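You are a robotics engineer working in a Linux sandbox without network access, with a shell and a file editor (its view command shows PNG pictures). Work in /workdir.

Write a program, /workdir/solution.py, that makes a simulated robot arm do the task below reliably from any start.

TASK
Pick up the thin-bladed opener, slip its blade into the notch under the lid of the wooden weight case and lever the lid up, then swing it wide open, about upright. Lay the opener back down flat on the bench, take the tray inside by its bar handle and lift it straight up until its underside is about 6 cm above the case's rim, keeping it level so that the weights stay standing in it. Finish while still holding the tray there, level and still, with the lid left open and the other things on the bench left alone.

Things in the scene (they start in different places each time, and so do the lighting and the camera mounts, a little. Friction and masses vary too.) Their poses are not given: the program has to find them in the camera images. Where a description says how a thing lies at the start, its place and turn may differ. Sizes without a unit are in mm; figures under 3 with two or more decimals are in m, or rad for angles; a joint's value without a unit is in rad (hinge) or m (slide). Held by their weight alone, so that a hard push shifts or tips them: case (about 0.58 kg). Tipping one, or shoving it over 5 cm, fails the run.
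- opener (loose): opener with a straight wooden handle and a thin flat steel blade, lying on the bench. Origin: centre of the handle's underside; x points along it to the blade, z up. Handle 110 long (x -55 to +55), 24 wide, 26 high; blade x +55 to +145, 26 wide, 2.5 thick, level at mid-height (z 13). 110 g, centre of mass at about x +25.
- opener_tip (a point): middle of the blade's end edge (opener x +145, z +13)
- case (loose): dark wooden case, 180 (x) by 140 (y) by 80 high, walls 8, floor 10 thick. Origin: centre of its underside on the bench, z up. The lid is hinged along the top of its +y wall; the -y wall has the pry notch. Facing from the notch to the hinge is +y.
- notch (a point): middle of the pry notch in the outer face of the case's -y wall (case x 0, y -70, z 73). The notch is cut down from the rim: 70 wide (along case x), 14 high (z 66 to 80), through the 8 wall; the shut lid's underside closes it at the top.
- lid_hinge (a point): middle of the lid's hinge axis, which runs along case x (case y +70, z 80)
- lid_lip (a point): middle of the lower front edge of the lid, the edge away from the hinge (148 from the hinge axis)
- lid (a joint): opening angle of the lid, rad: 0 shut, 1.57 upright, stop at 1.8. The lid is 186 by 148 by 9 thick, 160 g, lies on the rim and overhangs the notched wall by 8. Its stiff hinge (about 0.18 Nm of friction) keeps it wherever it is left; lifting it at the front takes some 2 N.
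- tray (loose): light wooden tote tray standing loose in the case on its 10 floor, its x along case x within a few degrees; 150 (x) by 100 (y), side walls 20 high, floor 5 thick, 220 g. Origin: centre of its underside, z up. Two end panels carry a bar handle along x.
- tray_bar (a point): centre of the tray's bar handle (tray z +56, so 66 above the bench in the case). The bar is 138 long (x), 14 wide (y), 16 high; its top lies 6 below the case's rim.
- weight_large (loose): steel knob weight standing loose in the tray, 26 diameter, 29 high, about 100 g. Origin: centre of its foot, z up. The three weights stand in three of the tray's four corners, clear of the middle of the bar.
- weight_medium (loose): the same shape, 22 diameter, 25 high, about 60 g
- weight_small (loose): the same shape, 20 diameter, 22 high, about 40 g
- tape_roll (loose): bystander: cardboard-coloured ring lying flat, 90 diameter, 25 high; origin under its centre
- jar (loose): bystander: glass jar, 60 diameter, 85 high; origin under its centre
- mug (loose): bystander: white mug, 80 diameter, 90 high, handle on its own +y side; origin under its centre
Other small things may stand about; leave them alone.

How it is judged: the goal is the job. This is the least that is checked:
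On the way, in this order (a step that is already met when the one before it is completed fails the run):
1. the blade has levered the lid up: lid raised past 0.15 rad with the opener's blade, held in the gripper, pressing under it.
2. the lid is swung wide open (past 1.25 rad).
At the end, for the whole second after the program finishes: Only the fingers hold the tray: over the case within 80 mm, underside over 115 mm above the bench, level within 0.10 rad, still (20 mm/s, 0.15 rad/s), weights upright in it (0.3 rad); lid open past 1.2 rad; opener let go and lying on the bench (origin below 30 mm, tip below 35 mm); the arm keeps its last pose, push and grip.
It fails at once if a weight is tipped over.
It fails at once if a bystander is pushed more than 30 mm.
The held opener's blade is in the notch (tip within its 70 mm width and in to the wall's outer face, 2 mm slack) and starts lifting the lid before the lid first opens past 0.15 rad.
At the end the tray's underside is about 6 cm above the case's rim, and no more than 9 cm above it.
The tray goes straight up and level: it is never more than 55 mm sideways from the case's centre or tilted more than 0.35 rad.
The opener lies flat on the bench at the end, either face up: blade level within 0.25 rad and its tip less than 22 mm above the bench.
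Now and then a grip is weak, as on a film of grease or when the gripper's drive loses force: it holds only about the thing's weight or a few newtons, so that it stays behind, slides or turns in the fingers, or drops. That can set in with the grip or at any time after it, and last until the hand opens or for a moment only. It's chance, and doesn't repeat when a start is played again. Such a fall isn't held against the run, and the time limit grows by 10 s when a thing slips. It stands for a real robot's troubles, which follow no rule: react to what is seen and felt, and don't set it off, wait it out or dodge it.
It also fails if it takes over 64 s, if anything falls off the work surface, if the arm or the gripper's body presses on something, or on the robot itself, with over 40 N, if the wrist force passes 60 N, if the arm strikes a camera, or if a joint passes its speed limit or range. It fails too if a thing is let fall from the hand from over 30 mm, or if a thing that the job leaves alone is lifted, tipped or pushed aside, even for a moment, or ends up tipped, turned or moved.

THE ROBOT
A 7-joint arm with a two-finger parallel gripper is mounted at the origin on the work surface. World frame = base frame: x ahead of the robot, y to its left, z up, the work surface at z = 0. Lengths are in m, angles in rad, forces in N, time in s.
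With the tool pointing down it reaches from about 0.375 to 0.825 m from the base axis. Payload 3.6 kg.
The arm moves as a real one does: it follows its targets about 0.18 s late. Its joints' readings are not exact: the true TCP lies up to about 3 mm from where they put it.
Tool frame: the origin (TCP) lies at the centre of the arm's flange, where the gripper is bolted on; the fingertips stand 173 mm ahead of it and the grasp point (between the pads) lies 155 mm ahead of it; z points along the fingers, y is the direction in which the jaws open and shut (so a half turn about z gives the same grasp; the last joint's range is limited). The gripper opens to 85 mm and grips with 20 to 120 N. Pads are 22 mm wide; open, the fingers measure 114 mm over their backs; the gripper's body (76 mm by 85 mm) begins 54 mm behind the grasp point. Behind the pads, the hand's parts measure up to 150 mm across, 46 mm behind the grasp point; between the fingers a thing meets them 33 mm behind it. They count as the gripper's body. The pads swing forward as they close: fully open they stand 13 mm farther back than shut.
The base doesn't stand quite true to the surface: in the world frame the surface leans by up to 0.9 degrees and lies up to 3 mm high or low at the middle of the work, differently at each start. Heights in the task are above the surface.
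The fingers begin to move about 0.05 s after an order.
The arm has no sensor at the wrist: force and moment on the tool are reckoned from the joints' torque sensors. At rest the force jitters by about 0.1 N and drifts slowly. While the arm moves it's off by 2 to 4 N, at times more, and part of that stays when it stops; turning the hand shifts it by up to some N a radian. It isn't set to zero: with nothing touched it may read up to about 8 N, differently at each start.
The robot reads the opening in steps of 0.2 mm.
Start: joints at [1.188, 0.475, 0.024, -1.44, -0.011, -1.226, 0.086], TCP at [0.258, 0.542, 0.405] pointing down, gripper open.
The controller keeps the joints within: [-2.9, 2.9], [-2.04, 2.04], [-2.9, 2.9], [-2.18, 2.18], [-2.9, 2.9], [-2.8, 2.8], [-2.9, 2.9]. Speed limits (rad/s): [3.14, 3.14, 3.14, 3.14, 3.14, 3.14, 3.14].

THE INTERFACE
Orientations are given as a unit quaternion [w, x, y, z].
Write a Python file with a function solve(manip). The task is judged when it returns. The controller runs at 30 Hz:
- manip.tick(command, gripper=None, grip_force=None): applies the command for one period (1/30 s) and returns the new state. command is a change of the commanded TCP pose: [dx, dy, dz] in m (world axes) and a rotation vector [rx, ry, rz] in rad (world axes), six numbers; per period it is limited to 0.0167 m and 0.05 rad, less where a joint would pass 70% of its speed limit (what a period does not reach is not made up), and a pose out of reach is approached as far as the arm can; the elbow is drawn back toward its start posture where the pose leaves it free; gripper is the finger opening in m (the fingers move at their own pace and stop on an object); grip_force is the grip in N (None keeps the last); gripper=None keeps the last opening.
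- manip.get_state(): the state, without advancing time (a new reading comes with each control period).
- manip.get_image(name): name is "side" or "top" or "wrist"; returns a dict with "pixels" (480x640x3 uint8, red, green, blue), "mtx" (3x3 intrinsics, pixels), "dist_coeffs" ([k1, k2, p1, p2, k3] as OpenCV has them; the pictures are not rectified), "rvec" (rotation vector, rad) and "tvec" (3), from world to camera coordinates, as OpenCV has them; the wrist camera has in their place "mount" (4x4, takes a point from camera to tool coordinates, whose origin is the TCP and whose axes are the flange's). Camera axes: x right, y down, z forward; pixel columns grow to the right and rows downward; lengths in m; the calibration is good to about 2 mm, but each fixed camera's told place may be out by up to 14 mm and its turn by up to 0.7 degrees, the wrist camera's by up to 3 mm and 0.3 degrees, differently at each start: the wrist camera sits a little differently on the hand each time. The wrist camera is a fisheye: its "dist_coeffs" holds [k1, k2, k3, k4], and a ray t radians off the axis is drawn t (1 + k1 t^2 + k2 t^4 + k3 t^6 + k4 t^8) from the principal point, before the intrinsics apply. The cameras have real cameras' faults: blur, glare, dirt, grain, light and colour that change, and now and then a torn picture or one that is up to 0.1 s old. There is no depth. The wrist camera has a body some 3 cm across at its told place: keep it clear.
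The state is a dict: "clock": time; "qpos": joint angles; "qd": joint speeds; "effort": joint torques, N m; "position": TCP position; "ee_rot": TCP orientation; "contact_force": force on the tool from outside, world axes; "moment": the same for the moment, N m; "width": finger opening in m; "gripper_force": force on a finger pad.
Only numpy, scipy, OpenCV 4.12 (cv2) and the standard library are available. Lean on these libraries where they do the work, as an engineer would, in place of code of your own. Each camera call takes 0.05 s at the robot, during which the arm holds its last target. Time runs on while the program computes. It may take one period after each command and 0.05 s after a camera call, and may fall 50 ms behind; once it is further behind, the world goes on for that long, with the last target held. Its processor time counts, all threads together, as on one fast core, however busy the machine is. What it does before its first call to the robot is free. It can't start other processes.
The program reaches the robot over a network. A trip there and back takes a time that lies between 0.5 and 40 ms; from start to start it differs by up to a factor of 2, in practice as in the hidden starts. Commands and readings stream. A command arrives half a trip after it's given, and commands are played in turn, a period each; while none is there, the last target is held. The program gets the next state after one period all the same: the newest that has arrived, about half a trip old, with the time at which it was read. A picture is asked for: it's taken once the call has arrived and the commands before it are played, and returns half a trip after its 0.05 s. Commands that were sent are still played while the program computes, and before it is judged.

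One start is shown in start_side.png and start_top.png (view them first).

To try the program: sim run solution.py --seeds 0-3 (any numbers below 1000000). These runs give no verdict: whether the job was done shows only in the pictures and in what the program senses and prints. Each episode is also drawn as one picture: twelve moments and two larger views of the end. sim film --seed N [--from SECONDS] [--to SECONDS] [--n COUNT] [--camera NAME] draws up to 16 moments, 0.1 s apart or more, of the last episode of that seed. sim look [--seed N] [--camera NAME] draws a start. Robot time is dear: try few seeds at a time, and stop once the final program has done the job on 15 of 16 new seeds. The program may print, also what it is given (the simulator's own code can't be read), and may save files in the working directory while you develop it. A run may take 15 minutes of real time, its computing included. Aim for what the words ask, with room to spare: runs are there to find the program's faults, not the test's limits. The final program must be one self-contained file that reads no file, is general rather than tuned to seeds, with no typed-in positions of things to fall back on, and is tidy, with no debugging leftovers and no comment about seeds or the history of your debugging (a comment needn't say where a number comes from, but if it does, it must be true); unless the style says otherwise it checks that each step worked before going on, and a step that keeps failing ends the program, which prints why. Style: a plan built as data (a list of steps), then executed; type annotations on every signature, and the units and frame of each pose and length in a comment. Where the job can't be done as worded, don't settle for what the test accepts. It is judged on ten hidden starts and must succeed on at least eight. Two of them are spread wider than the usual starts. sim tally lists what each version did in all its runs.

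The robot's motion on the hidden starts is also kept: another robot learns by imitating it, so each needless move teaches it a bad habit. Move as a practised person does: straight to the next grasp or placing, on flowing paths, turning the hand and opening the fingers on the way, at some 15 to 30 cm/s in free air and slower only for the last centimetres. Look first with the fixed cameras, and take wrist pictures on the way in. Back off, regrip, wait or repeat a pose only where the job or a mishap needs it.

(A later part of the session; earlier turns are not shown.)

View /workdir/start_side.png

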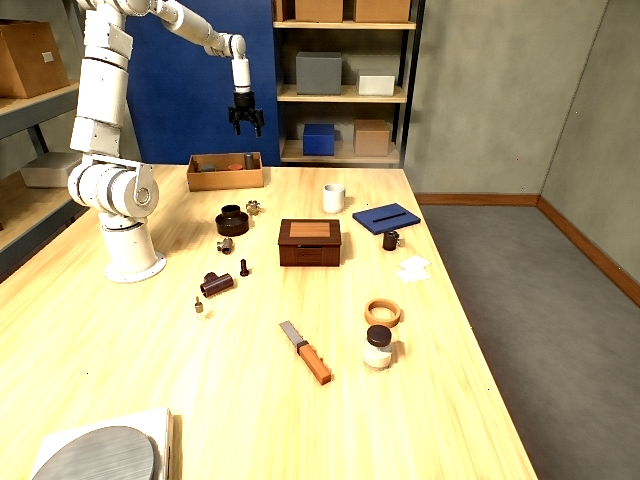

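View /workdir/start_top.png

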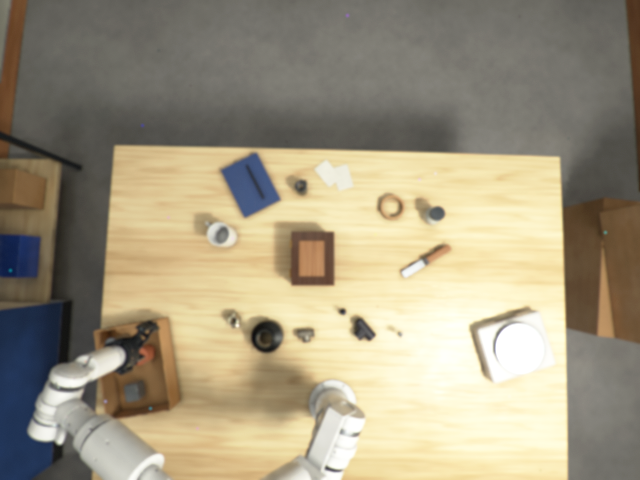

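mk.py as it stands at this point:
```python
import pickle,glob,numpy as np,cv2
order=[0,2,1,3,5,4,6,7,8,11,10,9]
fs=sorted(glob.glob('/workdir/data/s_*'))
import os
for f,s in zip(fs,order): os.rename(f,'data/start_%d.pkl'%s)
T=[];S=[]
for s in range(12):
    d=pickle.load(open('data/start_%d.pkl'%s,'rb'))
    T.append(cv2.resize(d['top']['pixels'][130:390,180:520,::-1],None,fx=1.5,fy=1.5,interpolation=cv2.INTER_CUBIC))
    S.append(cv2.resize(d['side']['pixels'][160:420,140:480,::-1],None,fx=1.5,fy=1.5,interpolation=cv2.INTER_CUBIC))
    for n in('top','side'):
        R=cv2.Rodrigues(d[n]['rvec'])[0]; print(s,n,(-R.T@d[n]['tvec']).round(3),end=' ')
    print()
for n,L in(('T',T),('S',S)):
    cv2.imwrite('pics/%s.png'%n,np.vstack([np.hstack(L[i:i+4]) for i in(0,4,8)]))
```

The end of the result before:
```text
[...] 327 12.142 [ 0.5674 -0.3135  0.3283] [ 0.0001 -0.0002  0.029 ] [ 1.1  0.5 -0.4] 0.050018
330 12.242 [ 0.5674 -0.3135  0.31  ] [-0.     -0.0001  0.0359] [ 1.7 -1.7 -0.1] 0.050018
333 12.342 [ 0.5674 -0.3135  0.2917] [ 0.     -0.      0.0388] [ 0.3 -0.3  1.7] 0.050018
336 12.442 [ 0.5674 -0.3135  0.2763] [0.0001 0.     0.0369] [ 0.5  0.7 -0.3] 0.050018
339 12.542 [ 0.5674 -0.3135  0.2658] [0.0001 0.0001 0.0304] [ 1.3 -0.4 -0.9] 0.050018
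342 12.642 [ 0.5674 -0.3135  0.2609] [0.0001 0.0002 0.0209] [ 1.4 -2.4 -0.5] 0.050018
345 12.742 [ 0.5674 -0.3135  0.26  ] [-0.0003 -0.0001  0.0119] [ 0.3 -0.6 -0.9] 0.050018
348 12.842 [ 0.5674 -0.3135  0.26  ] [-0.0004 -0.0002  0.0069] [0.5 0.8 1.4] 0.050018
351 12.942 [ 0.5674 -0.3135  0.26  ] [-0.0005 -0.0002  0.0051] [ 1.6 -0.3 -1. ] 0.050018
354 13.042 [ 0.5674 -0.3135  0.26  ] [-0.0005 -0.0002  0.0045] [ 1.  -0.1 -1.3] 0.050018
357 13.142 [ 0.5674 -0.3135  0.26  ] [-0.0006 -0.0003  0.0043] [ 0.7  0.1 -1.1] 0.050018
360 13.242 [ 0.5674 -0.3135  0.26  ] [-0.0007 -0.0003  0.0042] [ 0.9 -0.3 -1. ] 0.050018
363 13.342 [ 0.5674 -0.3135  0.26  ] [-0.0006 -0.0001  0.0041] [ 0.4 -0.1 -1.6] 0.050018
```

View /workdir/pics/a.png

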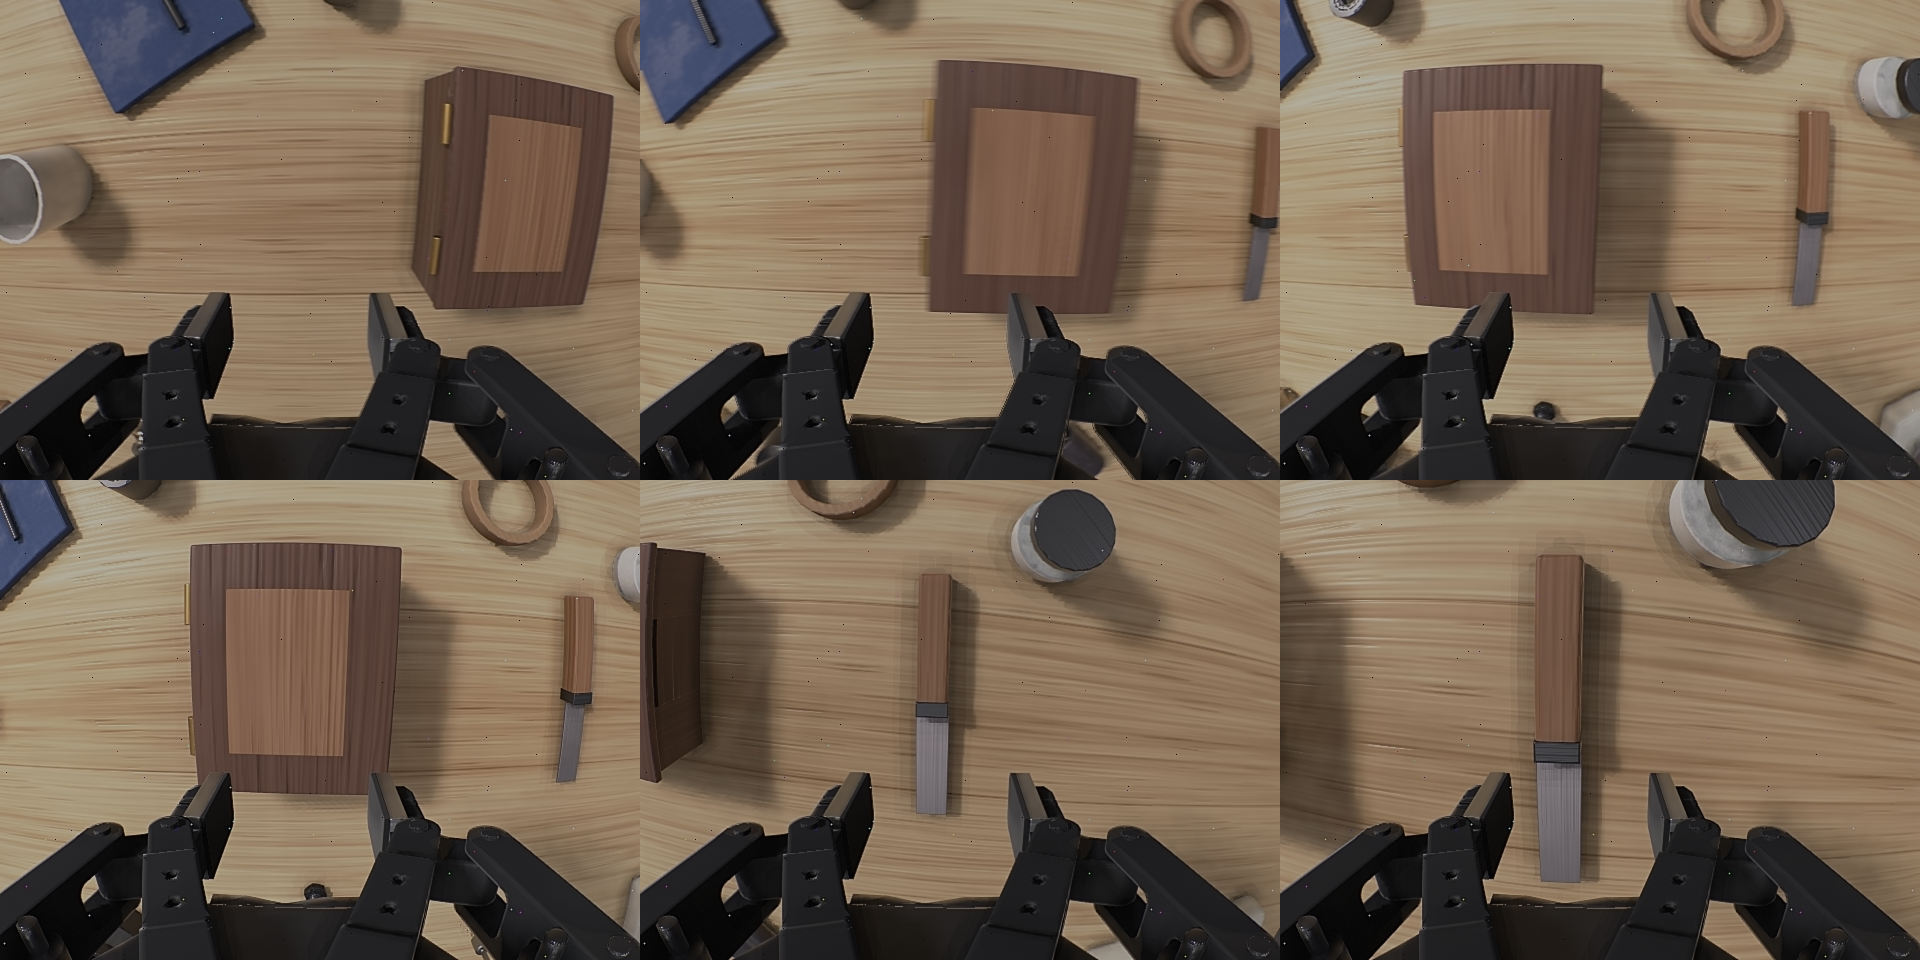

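```bash
cd /workdir; cat > rect.py <<'E'
import pickle,cv2,numpy as np
from scipy.spatial.transform import Rotation as Rot
log,pics,top,side=pickle.load(open('/workdir/data/p1.pkl','rb'))
def rect(p,c,z,hw,res):
    t,i,a,b,im=p
    T=np.eye(4);T[:3,:3]=Rot.from_quat(b['ee_rot'],scalar_first=True).as_matrix();T[:3,3]=b['position']
    C=np.linalg.inv(T@im['mount'])
    xs=c[0]-np.arange(-hw[0],hw[0],res);ys=c[1]-np.arange(-hw[1],hw[1],res)
    P=np.stack(np.broadcast_arrays(xs[:,None],ys[None],z),-1)@C[:3,:3].T+C[:3,3]
    r=np.hypot(P[...,0],P[...,1]);th=np.arctan2(r,P[...,2]);s=th*(1+im['dist_coeffs'][0]*th**2)/r
    K=im['mtx'];return cv2.remap(im['pixels'][:,:,::-1],(K[0,0]*s*P[...,0]+K[0,2]).astype('f4'),(K[1,1]*s*P[...,1]+K[1,2]).astype('f4'),cv2.INTER_CUBIC)
A=rect(pics[-3],(.586,-.025),.089,(.12,.11),.00025);B=rect(pics[-1],(.57,-.313),.026,(.12,.05),.00025)
cv2.imwrite('pics/a.png',np.hstack([A,B[:len(A)]]))
E
python3 rect.py
```

View /workdir/pics/a.png

View /workdir/pics/film_13_3.png

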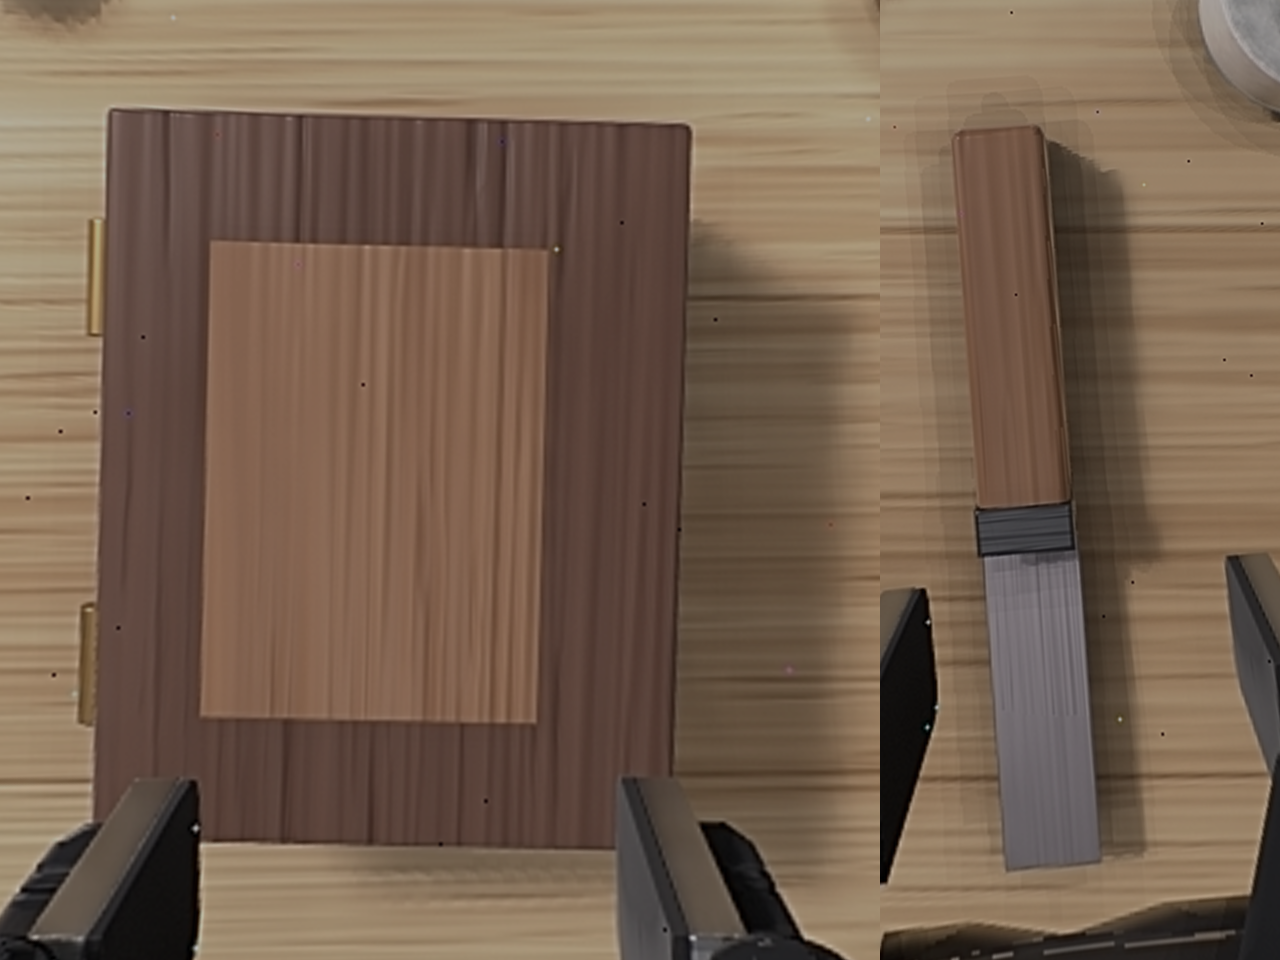

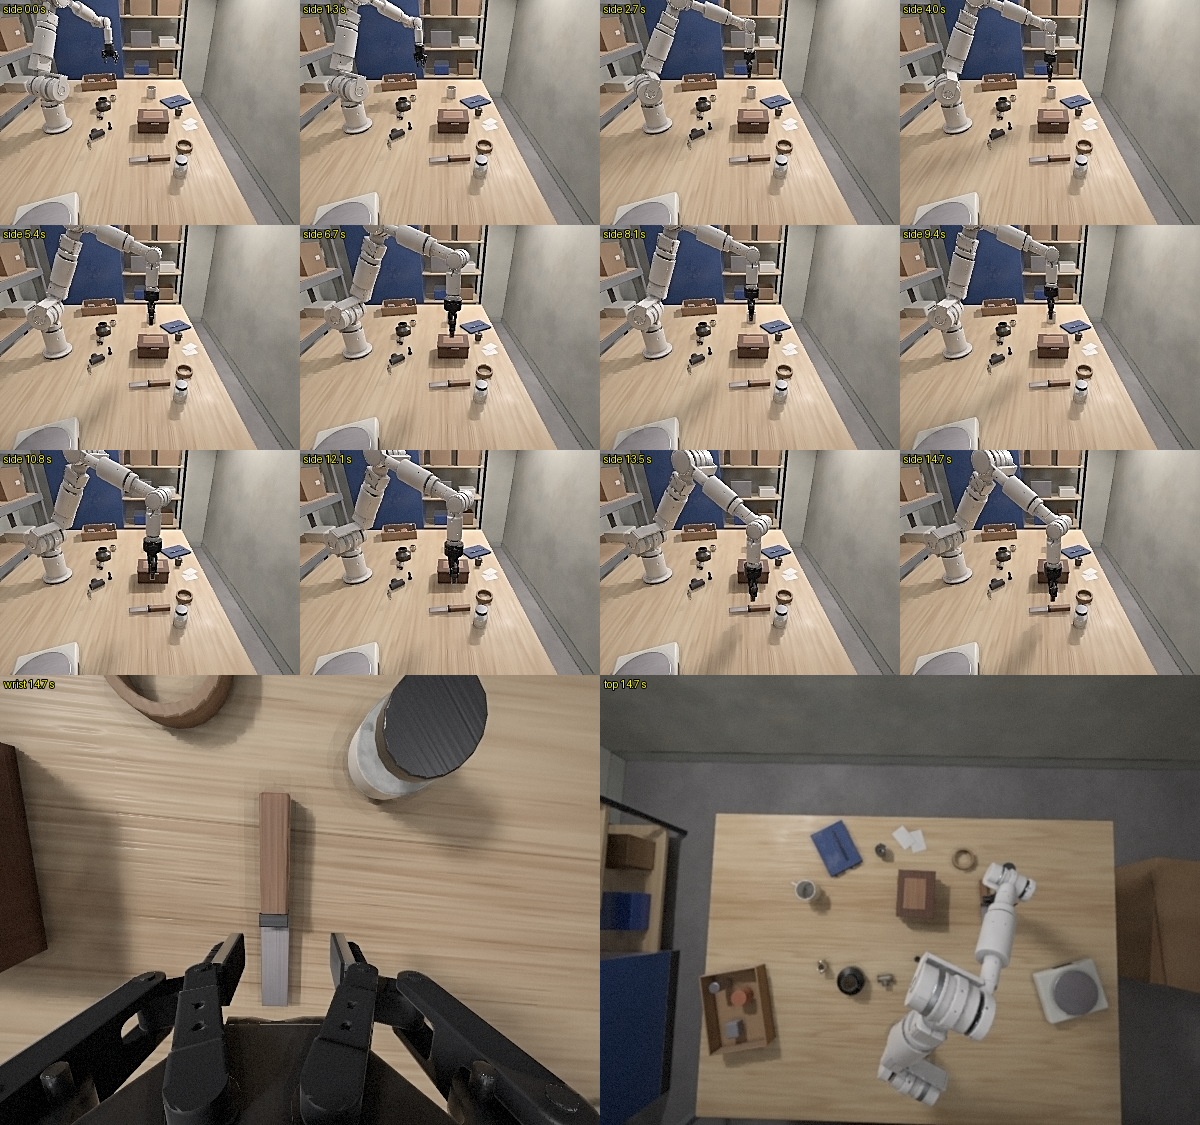

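```bash
cd /workdir; cat > resp.py <<'E'
import pickle,numpy as np
from scipy.spatial.transform import Rotation as Rot
from scipy.optimize import least_squares
from scipy import signal
np.set_printoptions(precision=4,suppress=True,linewidth=200)
log,pics,top,side=pickle.load(open('/workdir/data/p1.pkl','rb'))
R0=Rot.from_quat(log[0][1]['ee_rot'],scalar_first=True)
y0=np.arctan2(*R0.as_matrix()[1::-1,0])
for k in list(range(0,12,1))+list(range(12,364,14)):
    p,s=log[k]
    if p is None: p=np.r_[s['position'],y0]
    Rc=Rot.from_rotvec([0,0,p[3]-y0])*R0
    print(k,round(s['clock'],3),s['position']-p[:3],(Rot.from_quat(s['ee_rot'],scalar_first=True)*Rc.inv()).as_rotvec(),s['qpos'].round(2),s['width'])
t=np.array([s['clock'] for p,s in log[1:]]);c=np.array([p[:3] for p,s in log[1:]]);m=np.array([s['position'] for p,s in log[1:]])
tt=np.arange(t[0],t[-1],.002)
def sim(x):
    u=c[np.clip(np.searchsorted(t-1/30,tt,side='right')-1,0,None),1]
    y=u-u[0]
    for T in x[1:3]: a=np.exp(-.002/abs(T)); y=signal.lfilter([1-a],[1,-a],y)
    return np.interp(t-x[0],tt,y)+u[0]+x[3]
r=least_squares(lambda x:sim(x)-m[:,1],[.05,.08,.04,0]);print(r.x,np.std(r.fun))
print((np.diff(m[100:150,1])/np.diff(t[100:150])).round(2))
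E
python3 resp.py
```

```text
0 0.0 [0. 0. 0.] [0. 0. 0.] [ 1.18  0.48  0.03 -1.44 -0.01 -1.22  0.08] 0.08543999999999999
1 0.175 [ 0.0001 -0.     -0.    ] [-0.0001 -0.     -0.0001] [ 1.18  0.48  0.03 -1.44 -0.01 -1.22  0.08] 0.08543999999999999
2 0.208 [-0.  0. -0.] [-0.      0.      0.0002] [ 1.18  0.48  0.03 -1.44 -0.01 -1.22  0.08] 0.08543999999999999
3 0.242 [-0.0001  0.0002 -0.    ] [-0.0001 -0.      0.0006] [ 1.18  0.48  0.03 -1.44 -0.01 -1.22  0.08] 0.082948
4 0.275 [-0.0004  0.0004 -0.    ] [-0.0001 -0.      0.0015] [ 1.18  0.48  0.03 -1.44 -0.01 -1.22  0.08] 0.078676
5 0.308 [-0.0008  0.0008 -0.    ] [-0.0001  0.      0.003 ] [ 1.18  0.48  0.03 -1.44 -0.01 -1.22  0.08] 0.074404
6 0.342 [-0.0013  0.0014 -0.    ] [-0.0001 -0.      0.005 ] [ 1.18  0.48  0.03 -1.44 -0.01 -1.22  0.08] 0.06977599999999999
7 0.375 [-0.0021  0.0022 -0.0001] [-0.0001 -0.      0.0078] [ 1.18  0.48  0.03 -1.44 -0.01 -1.22  0.08] 0.065148
8 0.408 [-0.0031  0.0032 -0.0001] [-0.0001  0.      0.0115] [ 1.18  0.48  0.03 -1.44 -0.01 -1.22  0.08] 0.060342
9 0.442 [-0.0043  0.0044 -0.0001] [-0.0001 -0.0001  0.0152] [ 1.18  0.48  0.03 -1.44 -0.01 -1.22  0.08] 0.055358
10 0.475 [-0.0054  0.0058 -0.0001] [-0.0003 -0.0005  0.0194] [ 1.18  0.48  0.03 -1.44 -0.01 -1.22  0.09] 0.050907999999999995
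11 0.508 [-0.0067  0.0073 -0.    ] [-0.0005 -0.0009  0.0241] [ 1.18  0.48  0.02 -1.44 -0.01 -1.22  0.09] 0.050018
12 0.542 [-0.0081  0.0089  0.0002] [-0.0004 -0.0016  0.0293] [ 1.18  0.48  0.02 -1.44 -0.01 -1.22  0.09] 0.050018
26 1.008 [-0.034   0.0343  0.0033] [ 0.0015 -0.0067  0.1209] [ 1.14  0.45 -0.03 -1.48  0.01 -1.21  0.12] 0.050018
40 1.475 [-0.0448  0.0471  0.0035] [-0.0003 -0.0072  0.1645] [ 0.98  0.43 -0.12 -1.52  0.06 -1.2   0.19] 0.050018
54 1.942 [-0.0345  0.0313  0.005 ] [-0.0009 -0.0086  0.1177] [ 0.76  0.47 -0.2  -1.47  0.1  -1.21  0.28] 0.050018
68 2.408 [-0.0111  0.0065  0.0052] [-0.0037 -0.008   0.0314] [ 0.61  0.52 -0.21 -1.38  0.11 -1.25  0.35] 0.050018
82 2.875 [-0.0005  0.0023  0.0032] [-0.0042 -0.0045  0.0012] [ 0.57  0.53 -0.18 -1.36  0.1  -1.26  0.38] 0.050018
96 3.508 [-0.0006  0.0177  0.0038] [-0.0042 -0.0054  0.002 ] [ 0.53  0.51 -0.15 -1.39  0.08 -1.25  0.37] 0.050018
110 4.142 [0.0001 0.0288 0.0039] [-0.0036 -0.0055  0.0002] [ 0.41  0.47 -0.15 -1.45  0.07 -1.22  0.26] 0.050018
124 4.758 [0.0001 0.0353 0.0039] [-0.0046 -0.0056  0.0069] [ 0.23  0.44 -0.15 -1.5   0.07 -1.21  0.06] 0.050018
138 5.3 [-0.0016  0.0462  0.0053] [-0.0047 -0.0073  0.0075] [ 0.05  0.45 -0.15 -1.49  0.07 -1.21 -0.12] 0.050018
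152 5.917 [-0.0014  0.0211  0.0043] [-0.0043 -0.0058 -0.0022] [-0.14  0.49 -0.14 -1.42  0.07 -1.23 -0.28] 0.050018
166 6.533 [-0.0009  0.0025  0.0038] [-0.0042 -0.0055 -0.002 ] [-0.23  0.51 -0.11 -1.38  0.06 -1.25 -0.34] 0.050018
180 7.075 [ 0.0013 -0.0071  0.0032] [-0.0041 -0.0048  0.0033] [-0.24  0.51 -0.09 -1.38  0.04 -1.25 -0.34] 0.050018
194 7.542 [-0.0002 -0.0426  0.0038] [-0.004  -0.0051 -0.0033] [-0.18  0.48 -0.07 -1.44  0.03 -1.23 -0.25] 0.050018
208 8.008 [ 0.0007 -0.0283  0.0041] [-0.0037 -0.0057  0.0057] [-0.01  0.43 -0.04 -1.51  0.02 -1.21 -0.07] 0.050018
222 8.475 [-0.0003 -0.001   0.0039] [-0.0042 -0.0055  0.0014] [ 0.05  0.42 -0.03 -1.53  0.01 -1.2   0.02] 0.050018
236 8.942 [-0.0004  0.0009  0.0038] [-0.0042 -0.0054  0.0016] [ 0.05  0.42 -0.02 -1.53  0.01 -1.2   0.03] 0.050018
250 9.492 [-0.0006  0.0157  0.0069] [-0.004  -0.0066 -0.0043] [ 0.04  0.41 -0.02 -1.53  0.01 -1.2   0.02] 0.050018
264 9.958 [-0.0021  0.0484  0.0112] [-0.0051 -0.0032 -0.0105] [-0.07  0.44 -0.03 -1.52  0.01 -1.18 -0.12] 0.050018
278 10.425 [-0.0023  0.0464  0.0112] [-0.0049 -0.0046 -0.0151] [-0.27  0.51 -0.03 -1.46  0.01 -1.18 -0.36] 0.050018
292 10.892 [-0.0029  0.0111  0.006 ] [-0.0038 -0.0056 -0.0093] [-0.42  0.59 -0.   -1.36  0.   -1.19 -0.51] 0.050018
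306 11.358 [0.     0.0013 0.0039] [-0.0036 -0.0059  0.0024] [-0.44  0.6   0.01 -1.34 -0.01 -1.2  -0.53] 0.050018
320 11.908 [0.0002 0.0004 0.0072] [-0.0037 -0.0059  0.0014] [-0.44  0.6   0.02 -1.34 -0.01 -1.2  -0.53] 0.050018
334 12.375 [ 0.     -0.      0.0387] [-0.0035 -0.0068  0.0006] [-0.45  0.63  0.02 -1.39 -0.01 -1.12 -0.53] 0.050018
348 12.842 [-0.0004 -0.0002  0.0069] [-0.0028 -0.0057 -0.    ] [-0.45  0.69  0.02 -1.45 -0.01 -1.   -0.53] 0.050018
362 13.308 [-0.0007 -0.0002  0.0041] [-0.0047 -0.0056 -0.0003] [-0.45  0.69  0.02 -1.45 -0.01 -0.99 -0.52] 0.050018
[0.1472 0.0337 0.0337 0.0003] 0.0017206547890869556
[-0.13 -0.13 -0.12 -0.1  -0.1  -0.1  -0.13 -0.17 -0.17 -0.17 -0.13 -0.12 -0.12 -0.13 -0.2  -0.23 -0.22 -0.18 -0.13 -0.13 -0.13 -0.17 -0.25 -0.25 -0.24 -0.19 -0.13 -0.13 -0.14 -0.19 -0.26 -0.25 -0.23
 -0.17 -0.11 -0.12 -0.12 -0.17 -0.23 -0.22 -0.21 -0.15 -0.1  -0.1  -0.1  -0.1  -0.17 -0.17 -0.17]
```

```bash
cd /workdir; mkdir -p src; cat > src/a_vision.py <<'E'
# ---------------------------------------------------------------- geometry

def pose(x: float = 0.0, y: float = 0.0, z: float = 0.0,
         yaw: float = 0.0, pitch: float = 0.0, roll: float = 0.0) -> Pose:
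    """Pose from a position (m) and turns about z, then y, then x (rad)."""
    result = np.eye(4)
    result[:3, :3] = Rotation.from_euler("ZYX", [yaw, pitch, roll]).as_matrix()
    result[:3, 3] = x, y, z
    return result


def apply(frame: Pose, points: Array) -> Array:
    """Points given in `frame`, expressed in its parent (m)."""
    return points @ frame[:3, :3].T + frame[:3, 3]


def shifted(frame: Pose, shift: Array) -> Pose:
    """`frame` moved by a shift (m) and turned about its origin by a rotation vector (rad), parent axes."""
    result = frame.copy()
    result[:3, :3] = cv2.Rodrigues(np.array(shift[3:], float))[0] @ frame[:3, :3]
    result[:3, 3] += shift[:3]
    return result


def shift_between(start: Pose, end: Pose) -> Array:
    """The shift that `shifted` needs to take `start` to `end` (m, rad, parent axes)."""
    turn = Rotation.from_matrix(end[:3, :3] @ start[:3, :3].T).as_rotvec()
    return np.r_[end[:3, 3] - start[:3, 3], turn]


def at_height(frame: Pose, z: float) -> Pose:
    """`frame` moved vertically to height z (m, world)."""
    result = frame.copy()
    result[2, 3] = z
    return result


def heading(frame: Pose) -> float:
    """Direction of the frame's x axis about the parent's z (rad)."""
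    return float(np.arctan2(frame[1, 0], frame[0, 0]))


# ---------------------------------------------------------------- how things look

class Contrast(IntEnum):
    """What lies on the inner side of an edge; picks a row of CONTRASTS."""
    DARK_WOOD = 0
    INLAY = 1
    HANDLE = 2
    FERRULE = 3
    STEEL = 4


# Each row weighs (brightness, red over green, green over blue), all logarithms, so that the sum is
# higher inside the edge than outside. The colour terms tell an edge from a shadow.
CONTRASTS = np.array([[-0.6, 1.0, -1.0], [1.0, 0.0, 1.0], [-0.4, 2.0, -0.5], [-0.7, -1.0, -1.0],
                      [-0.1, -1.0, -1.5]])
CONTRAST_FROM_LOG_RGB = (CONTRASTS @ [[1 / 3, 1 / 3, 1 / 3], [1, -1, 0], [0, 1, -1]]).astype(np.float32)
LOG_LEVEL = np.log(np.arange(256, dtype=np.float32) + 16)


@dataclass(frozen=True)
class Block:
    """A box with rounded edges; opposite corners and radius in m, in `frame` (given in the thing's frame)."""
    low: tuple[float, float, float]
    high: tuple[float, float, float]
    contrast: Contrast | None = None  # None: it only hides other edges
    radius: float = 0.0
    frame: Pose = field(default_factory=lambda: np.eye(4))

    def entry(self, eye: Array, points: Array) -> Array:
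        """Share of the way from eye to each point (m, thing's frame) at which the ray enters; inf if it misses."""
        ray = (points - eye) @ self.frame[:3, :3] + 1e-12
        eye = (eye - self.frame[:3, 3]) @ self.frame[:3, :3]
        a, b = (self.low - eye) / ray, (self.high - eye) / ray
        enter, leave = np.minimum(a, b).max(1), np.maximum(a, b).min(1)
        return np.where((enter < leave) & (leave > 0), enter, np.inf)

    def silhouette(self, eye: Array) -> Iterator[tuple[Array, Array, Array]]:
        """Start, end and outward direction of each outline edge seen from eye (m, thing's frame)."""
        eye = (eye - self.frame[:3, 3]) @ self.frame[:3, :3]
        core = np.array([self.low, self.high]) + [[self.radius], [-self.radius]]
        facing = [eye < core[0], eye > core[1]]
        for k, a, b in product(range(3), (0, 1), (0, 1)):
            i, j = (k + 1) % 3, (k + 2) % 3
            if facing[a][i] != facing[b][j]:
                ends, outward = core.copy(), np.zeros(3)
                ends[:, i], ends[:, j] = core[a, i], core[b, j]
                outward[i], outward[j] = ends[0, j] - eye[j], eye[i] - ends[0, i]
                outward *= np.sign(outward[i] * (a - 0.5) + outward[j] * (b - 0.5)) / np.linalg.norm(outward)
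                yield *apply(self.frame, ends + self.radius * outward), self.frame[:3, :3] @ outward


@dataclass(frozen=True)
class Marking:
    """A colour boundary on a surface; ends (m) and outward direction in the thing's frame."""
    start: tuple[float, float, float]
    end: tuple[float, float, float]
    outward: tuple[float, float, float]
    contrast: Contrast


@dataclass(frozen=True)
class Shape:
    blocks: tuple[Block, ...]
    markings: tuple[Marking, ...] = ()


class Edges(NamedTuple):
    """Samples along a thing's visible edges: points (m) and unit directions, in the thing's frame."""
    points: Array
    along: Array
    outward: Array
    contrast: Array


def visible_edges(shape: Shape, eye: Array, spacing: float) -> Edges:
    """The edges seen from eye (m, thing's frame), sampled every `spacing` m."""
    lines = [(*edge, block.contrast, index) for index, block in enumerate(shape.blocks)
             if block.contrast is not None for edge in block.silhouette(eye)]
    lines += [(m.start, m.end, m.outward, m.contrast, -1) for m in shape.markings]
    start, end, outward, contrast, owner = (np.array(column) for column in zip(*lines))
    length = np.linalg.norm(end - start, axis=1)
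    counts = np.round(length / spacing).astype(int)
    line = np.repeat(np.arange(len(lines)), counts)
    share = np.concatenate([(np.arange(n) + 0.5) / max(n, 1) for n in counts])
    points = start[line] + share[:, None] * (end - start)[line]
    keep = np.ones(len(points), bool)
    for index, block in enumerate(shape.blocks):
        entry = block.entry(eye, points + 0.0005 * outward[line])
        keep &= np.where(owner[line] < 0, entry > 0.985, np.isinf(entry) | (owner[line] == index))
    line = line[keep]
    return Edges(points[keep], (end - start)[line] / length[line, None], outward[line].astype(float), contrast[line])


# Opener frame, m.
OPENER = Shape(
    blocks=(Block((-0.055, -0.012, 0.0), (0.043, 0.012, 0.026), Contrast.HANDLE, 0.002),
            Block((0.043, -0.0125, 0.0), (0.055, 0.0125, 0.0265), Contrast.FERRULE, 0.001),
            Block((0.055, -0.013, 0.01175), (0.145, 0.013, 0.01425), Contrast.STEEL)),
    markings=(Marking((0.043, -0.01, 0.0262), (0.043, 0.0, 0.0262), (-1, 0, 0), Contrast.FERRULE),
              Marking((0.043, 0.0, 0.0262), (0.043, 0.01, 0.0262), (-1, 0, 0), Contrast.FERRULE)))


def lid_frame(angle: float) -> Pose:
    """The lid's frame in the case's: origin on the hinge, the lip at -y, opened by `angle` rad."""
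    return pose(0.0, HINGE_Y, RIM_Z, roll=-angle)


def case_shape(lid_angle: float = 0.0) -> Shape:
    """The case (its own frame, m) with the lid opened by `lid_angle` rad."""
    lid = lid_frame(lid_angle)
    corners = apply(lid, np.array([[x, y, 0.0092] for x, y in
                                   ((-0.061, -0.113), (0.061, -0.113), (0.061, -0.027), (-0.061, -0.027))]))
    sides = np.array([[0, -1, 0], [1, 0, 0], [0, 1, 0], [-1, 0, 0]]) @ lid[:3, :3].T
    inlay = tuple(Marking(corners[i], corners[(i + 1) % 4], sides[i], Contrast.INLAY) for i in range(4))
    return Shape((Block((-0.093, -LID_DEPTH, 0.0), (0.093, 0.0, 0.009), Contrast.DARK_WOOD, 0.002, lid),
                  Block((-0.09, -0.07, 0.0), (0.09, 0.07, RIM_Z), Contrast.DARK_WOOD, 0.001)), inlay)


def gripper_blocks(width: float) -> tuple[Block, ...]:
    """What the gripper hides from its own camera at an opening of `width` m (hand frame, m)."""
    gap, tip = width / 2 - 0.001, 0.02 - 1.8 * width ** 2
    blocks = [Block((-0.039, -0.09, -0.155), (0.039, 0.09, -0.062))]
    for side in (-1, 1):
        for depth, inner, outer, end in ((0.013, gap, gap + 0.018, tip), (0.021, gap, 0.08, tip - 0.044)):
            y = sorted((side * inner, side * outer))
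            blocks.append(Block((-depth, y[0], -0.1), (depth, y[1], end)))
    return tuple(blocks)


# ---------------------------------------------------------------- finding things in pictures

@dataclass
class View:
    """One picture with its camera. Poses are in the frame the picture is measured in (world or hand)."""
    picture: dict[str, Any]
    camera: Pose
    hand: Pose | None = None  # for the wrist camera only
    width: float = 0.0  # finger opening, m

    def project(self, points: Array) -> Array:
        """Pixel positions of points (m)."""
        local = apply(np.linalg.inv(self.camera), points)[None]
        lens = cv2 if self.hand is None else cv2.fisheye
        pixels = lens.projectPoints(local, np.zeros(3), np.zeros(3), self.picture["mtx"], self.picture["dist_coeffs"])
        return pixels[0].reshape(-1, 2)

    def plane_map(self, grid: Array, size: tuple[int, int]) -> tuple[Array, Array]:
        """Pixel maps for a plane whose cell (column, row) lies at grid @ (column, row, 1) (m)."""
        homography = self.camera[:3, :3].T @ (grid - np.outer(self.camera[:3, 3], [0, 0, 1]))
        lens = cv2 if self.hand is None else cv2.fisheye
        return lens.initUndistortRectifyMap(self.picture["mtx"], self.picture["dist_coeffs"],
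                                            np.linalg.inv(homography), np.eye(3), size, cv2.CV_32FC1)

    @cached_property
    def clear(self) -> Array:
        """Mask of the pixels that show the scene and not the gripper."""
        mask = np.zeros(self.picture["pixels"].shape[:2], np.uint8)
        mask[4:-4, 4:-4] = 1
        if self.hand is not None:
            for block in gripper_blocks(self.width):
                corners = apply(self.hand, np.array(list(product(*zip(block.low, block.high)))))
                cv2.fillConvexPoly(mask, cv2.convexHull(self.project(corners).astype(np.int32)), 0)
        return mask

    def edges(self, shape: Shape, frame: Pose, spacing: float) -> Edges:
        """Edges of a thing at `frame` that face this camera, `spacing` m apart."""
        return visible_edges(shape, apply(np.linalg.inv(frame), self.camera[:3, 3]), spacing)


def match_map(view: View, guesses: Sequence[tuple[Shape, Pose]], centre: Array, reach: tuple[float, float],
              cell: float) -> Array:
    """How well each guess's edges match (-1..1) when it is slid in x and y: [guess, y step, x step].

    The picture is laid out on the level plane through `centre` in cells of `cell` m; the slides go
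    up to `reach` m either way."""
    eye = view.camera[:3, 3]

    def on_plane(points: Array) -> Array:
        share = (centre[2] - eye[2]) / (points[:, 2:] - eye[2])
        return (eye + share * (points - eye) - centre)[:, :2] / cell

    outlines = []
    for shape, frame in guesses:
        edges = view.edges(shape, frame, 3 * cell)
        spots, ahead, outside = (on_plane(apply(frame, edges.points + 0.001 * step))
                                 for step in (0.0, edges.along, edges.outward))
        outlines.append((np.round(spots).astype(int), edge_normals(spots, ahead, outside), edges.contrast))
    steps = np.round(np.array(reach) / cell).astype(int)
    margin = np.max([np.abs(spots).max(0) for spots, _, _ in outlines], axis=0)
    half = steps + margin
    grid = np.array([[cell, 0, centre[0] - half[0] * cell], [0, cell, centre[1] - half[1] * cell], [0, 0, centre[2]]])
    maps = view.plane_map(grid, tuple(2 * half + 1))
    cell_pixels = cell * view.picture["mtx"][0, 0] / np.linalg.norm(eye - centre)
    plane = cv2.remap(cv2.GaussianBlur(view.picture["pixels"], (0, 0), 0.4 * cell_pixels), *maps, cv2.INTER_LINEAR)
    clear = cv2.erode(cv2.remap(view.clear, *maps, cv2.INTER_NEAREST), np.ones((3, 3), np.uint8))
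    levels = cv2.GaussianBlur(LOG_LEVEL[plane], (0, 0), 0.7)
    slopes = np.array([[cv2.Sobel(layer, -1, 1, 0), cv2.Sobel(layer, -1, 0, 1)]
                       for layer in cv2.split(cv2.transform(levels, CONTRAST_FROM_LOG_RGB))])
    strength = np.linalg.norm(slopes, axis=1, keepdims=True)
    floor = 2 * np.median(strength[:, 0, ::3, ::3], axis=(1, 2)) + 0.15
    slopes *= clear / (strength + floor[:, None, None, None])
    windows = np.lib.stride_tricks.sliding_window_view(slopes, tuple(2 * steps[::-1] + 1), axis=(2, 3))
    return np.array([np.tensordot(-normals.astype(np.float32) / len(spots),
                                  windows[contrast, :, spots[:, 1] + margin[1], spots[:, 0] + margin[0]])
                     for spots, normals, contrast in outlines])


def edge_normals(spots: Array, ahead: Array, outside: Array) -> Array:
    """Outward unit normals of drawn edges, from each spot and its neighbours along and outside the edge."""
    normals = (ahead - spots)[:, ::-1] * [1, -1]
    normals *= np.sign(np.sum(normals * (outside - spots), axis=1, keepdims=True))
    return normals / (np.linalg.norm(normals, axis=1, keepdims=True) + 1e-12)


class Match(NamedTuple):
    frame: Pose
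    score: float
    index: int  # of the guess that won


def search(views: Sequence[View], guesses: Sequence[tuple[Shape, Pose]], centre: Array,
           reach: tuple[float, float], cell: float) -> Match:
    """The best guess and place over all views, which may disagree by CAMERA_SLACK; arguments as in match_map."""
    maps = [match_map(view, guesses, centre, reach, cell) for view in views]
    slack = round(CAMERA_SLACK / cell) if len(views) > 1 else 0
    loose = [maximum_filter(scores, (1, 2 * slack + 1, 2 * slack + 1)) for scores in maps]
    total = (sum(loose) + maps[0]) / (len(views) + 1)
    index, row, column = np.unravel_index(np.argmax(total), total.shape)
    slide = (np.array([column, row]) - np.array(total.shape[:0:-1]) // 2) * cell
    return Match(pose(*slide) @ guesses[index][1], float(total[index, row, column]), int(index))


def turned(shape: Shape, frame: Pose, span: float, step: float) -> list[tuple[Shape, Pose]]:
    """Guesses: `frame` turned about the vertical by up to `span` rad either way, `step` rad apart."""
    return [(shape, shifted(frame, np.array([0, 0, 0, 0, 0, yaw]))) for yaw in np.arange(-span, span + 1e-6, step)]


class Fit(NamedTuple):
    frame: Pose
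    support: float  # share of the edge samples in view that lie on an edge of the picture
    samples: int  # edge samples in view


def find_edges(view: View, edges: Edges, frame: Pose, reach: int) -> tuple[Array, Array, Array, Array]:
    """Look up to `reach` pixels across each edge sample: pixel found, normal, edge strength, whether in view."""
    spots, ahead, outside = np.split(view.project(apply(frame, np.vstack(
        [edges.points + 0.001 * step for step in (0.0, edges.along, edges.outward)]))), 3)
    normals = edge_normals(spots, ahead, outside)
    across, along = np.arange(-reach - 2, reach + 2.1, 0.5), np.arange(-3, 4)
    grid = (spots[:, None, None] + along[:, None, None] * normals[:, None, None, ::-1] * [1, -1]
            + across[:, None] * normals[:, None, None]).astype(np.float32).reshape(len(spots), -1, 2)
    colours = cv2.remap(view.picture["pixels"], grid, None, cv2.INTER_LINEAR)
    in_view = cv2.remap(view.clear, grid, None, cv2.INTER_NEAREST).all(1)
    levels = np.einsum("nkc,nc->nk", LOG_LEVEL[colours], CONTRAST_FROM_LOG_RGB[edges.contrast])
    slope = -gaussian_filter1d(levels.reshape(len(spots), len(along), -1).mean(1), 2.0, order=1)
    nearness = 1 - 0.5 * (across / reach) ** 2
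    peak = np.argmax((slope * nearness)[:, 3:-3], axis=1) + 3
    near = peak[:, None] + np.arange(-3, 4)
    heights = np.take_along_axis(slope, near, 1)
    weights = np.clip(heights - 0.5 * heights.max(1, keepdims=True), 1e-9, None)
    offset = np.sum(weights * across[near], axis=1) / weights.sum(1)
    return spots + offset[:, None] * normals, normals, heights[:, 3], in_view


def refine(view: View, shape: Shape, start: Pose, expected: Pose, spread: Array, reach: int = 8) -> Fit:
    """Fit a thing's pose to the picture's edges from `start`, first looking `reach` pixels either way.

    The fit is drawn toward `expected` as far as `spread` (m, rad, as in `shifted`) says it is known."""
    frame = start
    for pixels in (reach, 4, 3):
        edges = view.edges(shape, frame, 0.004)
        found, normals, strength, in_view = find_edges(view, edges, frame, pixels)
        used = in_view & (strength > EDGE_FLOOR)
        if used.sum() < 10:
            return Fit(start, 0.0, int(in_view.sum()))
        points, found, normals = edges.points[used], found[used], normals[used]
        known = shift_between(expected, frame)

        def misfit(shift: Array) -> Array:
            gaps = np.sum((view.project(apply(shifted(frame, shift), points)) - found) * normals, axis=1)
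            return np.r_[gaps, (known + shift) / spread]

        solved = least_squares(misfit, np.zeros(6), loss="soft_l1" if pixels == reach else "cauchy",
                               f_scale=0.7, x_scale=[1, 1, 1, 10, 10, 10], ftol=1e-3, max_nfev=10)
        frame = shifted(frame, solved.x)
    return Fit(frame, float(np.sum(np.abs(solved.fun[:-6]) < 1.2) / in_view.sum()), int(in_view.sum()))


E
cat > src/0_head.py <<'E'
"""Pry a weight case open with a thin-bladed opener and lift out the tray inside.

Units: metres, radians, seconds and newtons throughout.
Frames (a Pose is a 4x4 matrix that takes points from the named frame to its parent, by default the world):
  world   the robot's base: x ahead, y left, z up
  hand    the flange's axes (z along the fingers, y across the jaws, camera on the +x side), at the grasp point
  opener  centre of the handle's underside, x toward the blade, z up
  case    centre of its underside, y from the notch to the hinge, z up
  tray    centre of its underside, x along the bar, z up
"""
from __future__ import annotations

from collections.abc import Callable, Iterator, Sequence
from dataclasses import dataclass, field
from enum import IntEnum
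from functools import cached_property
from itertools import product
from typing import Any, NamedTuple

import cv2
import numpy as np
from scipy.interpolate import PchipInterpolator, CubicSpline
from scipy.ndimage import gaussian_filter1d, maximum_filter
from scipy.optimize import least_squares, lsq_linear
from scipy.spatial.transform import Rotation

Array = np.ndarray
Pose = np.ndarray

# The case (case frame, m).
HINGE_Y = 0.070
RIM_Z = 0.080
LID_DEPTH = 0.148

CAMERA_SLACK = 0.025  # m by which two cameras may disagree about a place
EDGE_FLOOR = 0.008  # least slope of contrast, per half pixel, that counts as an edge


E
cat src/0_head.py src/a_vision.py > vis.py
cat > t_coarse.py <<'E'
import pickle,time,sys,glob
from vis import *
def fixed(p):
    T=np.eye(4);T[:3,:3]=cv2.Rodrigues(p['rvec'])[0];T[:3,3]=p['tvec'];return View(p,np.linalg.inv(T))
def draw(v,shape,T,img,col=(0,255,0),s=1):
    e=v.edges(shape,T,.004)
    for u in v.project(apply(T,e.points)): cv2.circle(img,tuple(np.round((u+.5)*s-.5).astype(int)),1 if s>1 else 0,col,-1)
if __name__=='__main__':
  out=[]
  cv2.setNumThreads(1)
  for s in range(12):
    d=pickle.load(open('data/start_%d.pkl'%s,'rb')); vs=[fixed(d['top']),fixed(d['side'])]
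    t=time.process_time()
    c=np.array([.6,0,.089]); cs=case_shape(); cs=Shape((cs.blocks[0],Block(cs.blocks[1].low,cs.blocks[1].high)),cs.markings)
    g=turned(cs,pose(.6,0,0),np.pi/2,np.pi/30)
    m=search(vs,g,c,(.27,.5),.006); t1=time.process_time()
    g2=turned(OPENER,pose(.6,0,0),np.pi,np.pi/24)
    c2=np.array([.6,0,.02]); o=search(vs,g2,c2,(.27,.55),.005); t2=time.process_time()
    r=''
    for gg,cc,rr,ce,mm in((g,c,(.27,.5),.006,m),(g2,c2,(.27,.55),.005,o)):
      for v in vs:
        M=match_map(v,gg,cc,rr,ce); H,W=M.shape[1:]
        X=cc[0]+(np.arange(W)-W//2)*ce;Y=(np.arange(H)-H//2)*ce
        near=np.hypot(X[None]-mm.frame[0,3],Y[:,None]-mm.frame[1,3])<.05
        r+=' %.2f/%.2f'%(M[:,near].max(),M[:,~near].max())
    print(s,m.frame[:2,3].round(3),round(np.degrees(heading(m.frame))),'%.2f'%m.score,o.frame[:2,3].round(3),round(np.degrees(heading(o.frame))),'%.2f'%o.score,'t %.2f %.2f'%(t1-t,t2-t1),r)
    img=d['top']['pixels'][:,:,::-1].copy(); draw(vs[0],cs,m.frame,img);draw(vs[0],OPENER,o.frame,img); out.append(img[130:390,180:520])
  cv2.imwrite('pics/a.png',np.vstack([np.hstack(out[i:i+4]) for i in(0,4,8)]))
E
OPENBLAS_NUM_THREADS=1 python3 t_coarse.py
```

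View /workdir/pics/a.png

```text
0 [0.642 0.024] -24 0.69 [ 0.475 -0.295] 150 0.74 t 0.09 0.17  0.71/0.37 0.69/0.44 0.75/0.44 0.70/0.51
1 [0.45 0.24] 18 0.71 [ 0.55 -0.15] -180 0.69 t 0.07 0.15  0.76/0.36 0.68/0.45 0.72/0.50 0.71/0.51
2 [0.57  0.078] -6 0.73 [ 0.54 -0.27] 142 0.71 t 0.07 0.16  0.77/0.30 0.65/0.44 0.71/0.54 0.72/0.49
3 [ 0.588 -0.024] 0 0.73 [ 0.605 -0.31 ] -180 0.71 t 0.07 0.16  0.75/0.44 0.69/0.43 0.70/0.54 0.73/0.50
4 [0.492 0.222] 6 0.77 [ 0.475 -0.34 ] 142 0.63 t 0.07 0.16  0.79/0.40 0.72/0.44 0.76/0.53 0.39/0.49
5 [0.528 0.24 ] 6 0.64 [ 0.545 -0.245] -180 0.65 t 0.07 0.15  0.73/0.36 0.48/0.53 0.73/0.53 0.53/0.50
6 [ 0.516 -0.03 ] -12 0.73 [ 0.535 -0.205] -165 0.66 t 0.07 0.16  0.69/0.36 0.80/0.41 0.65/0.44 0.68/0.61
7 [0.546 0.144] 0 0.72 [ 0.485 -0.205] 127 0.60 t 0.08 0.15  0.76/0.34 0.65/0.43 0.72/0.56 0.45/0.46
8 [0.522 0.21 ] 12 0.78 [ 0.57 -0.38] 127 0.72 t 0.07 0.16  0.81/0.40 0.71/0.41 0.76/0.45 0.66/0.47
9 [0.636 0.054] 0 0.74 [ 0.59 -0.31] -180 0.65 t 0.07 0.15  0.79/0.32 0.65/0.47 0.71/0.52 0.53/0.47
10 [0.474 0.024] -12 0.76 [ 0.53 -0.31] 157 0.71 t 0.07 0.14  0.79/0.42 0.76/0.41 0.75/0.55 0.64/0.45
11 [0.6   0.102] -12 0.73 [ 0.43 -0.4 ] 135 0.58 t 0.07 0.14  0.76/0.35 0.67/0.38 0.63/0.47 0.47/0.39
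```

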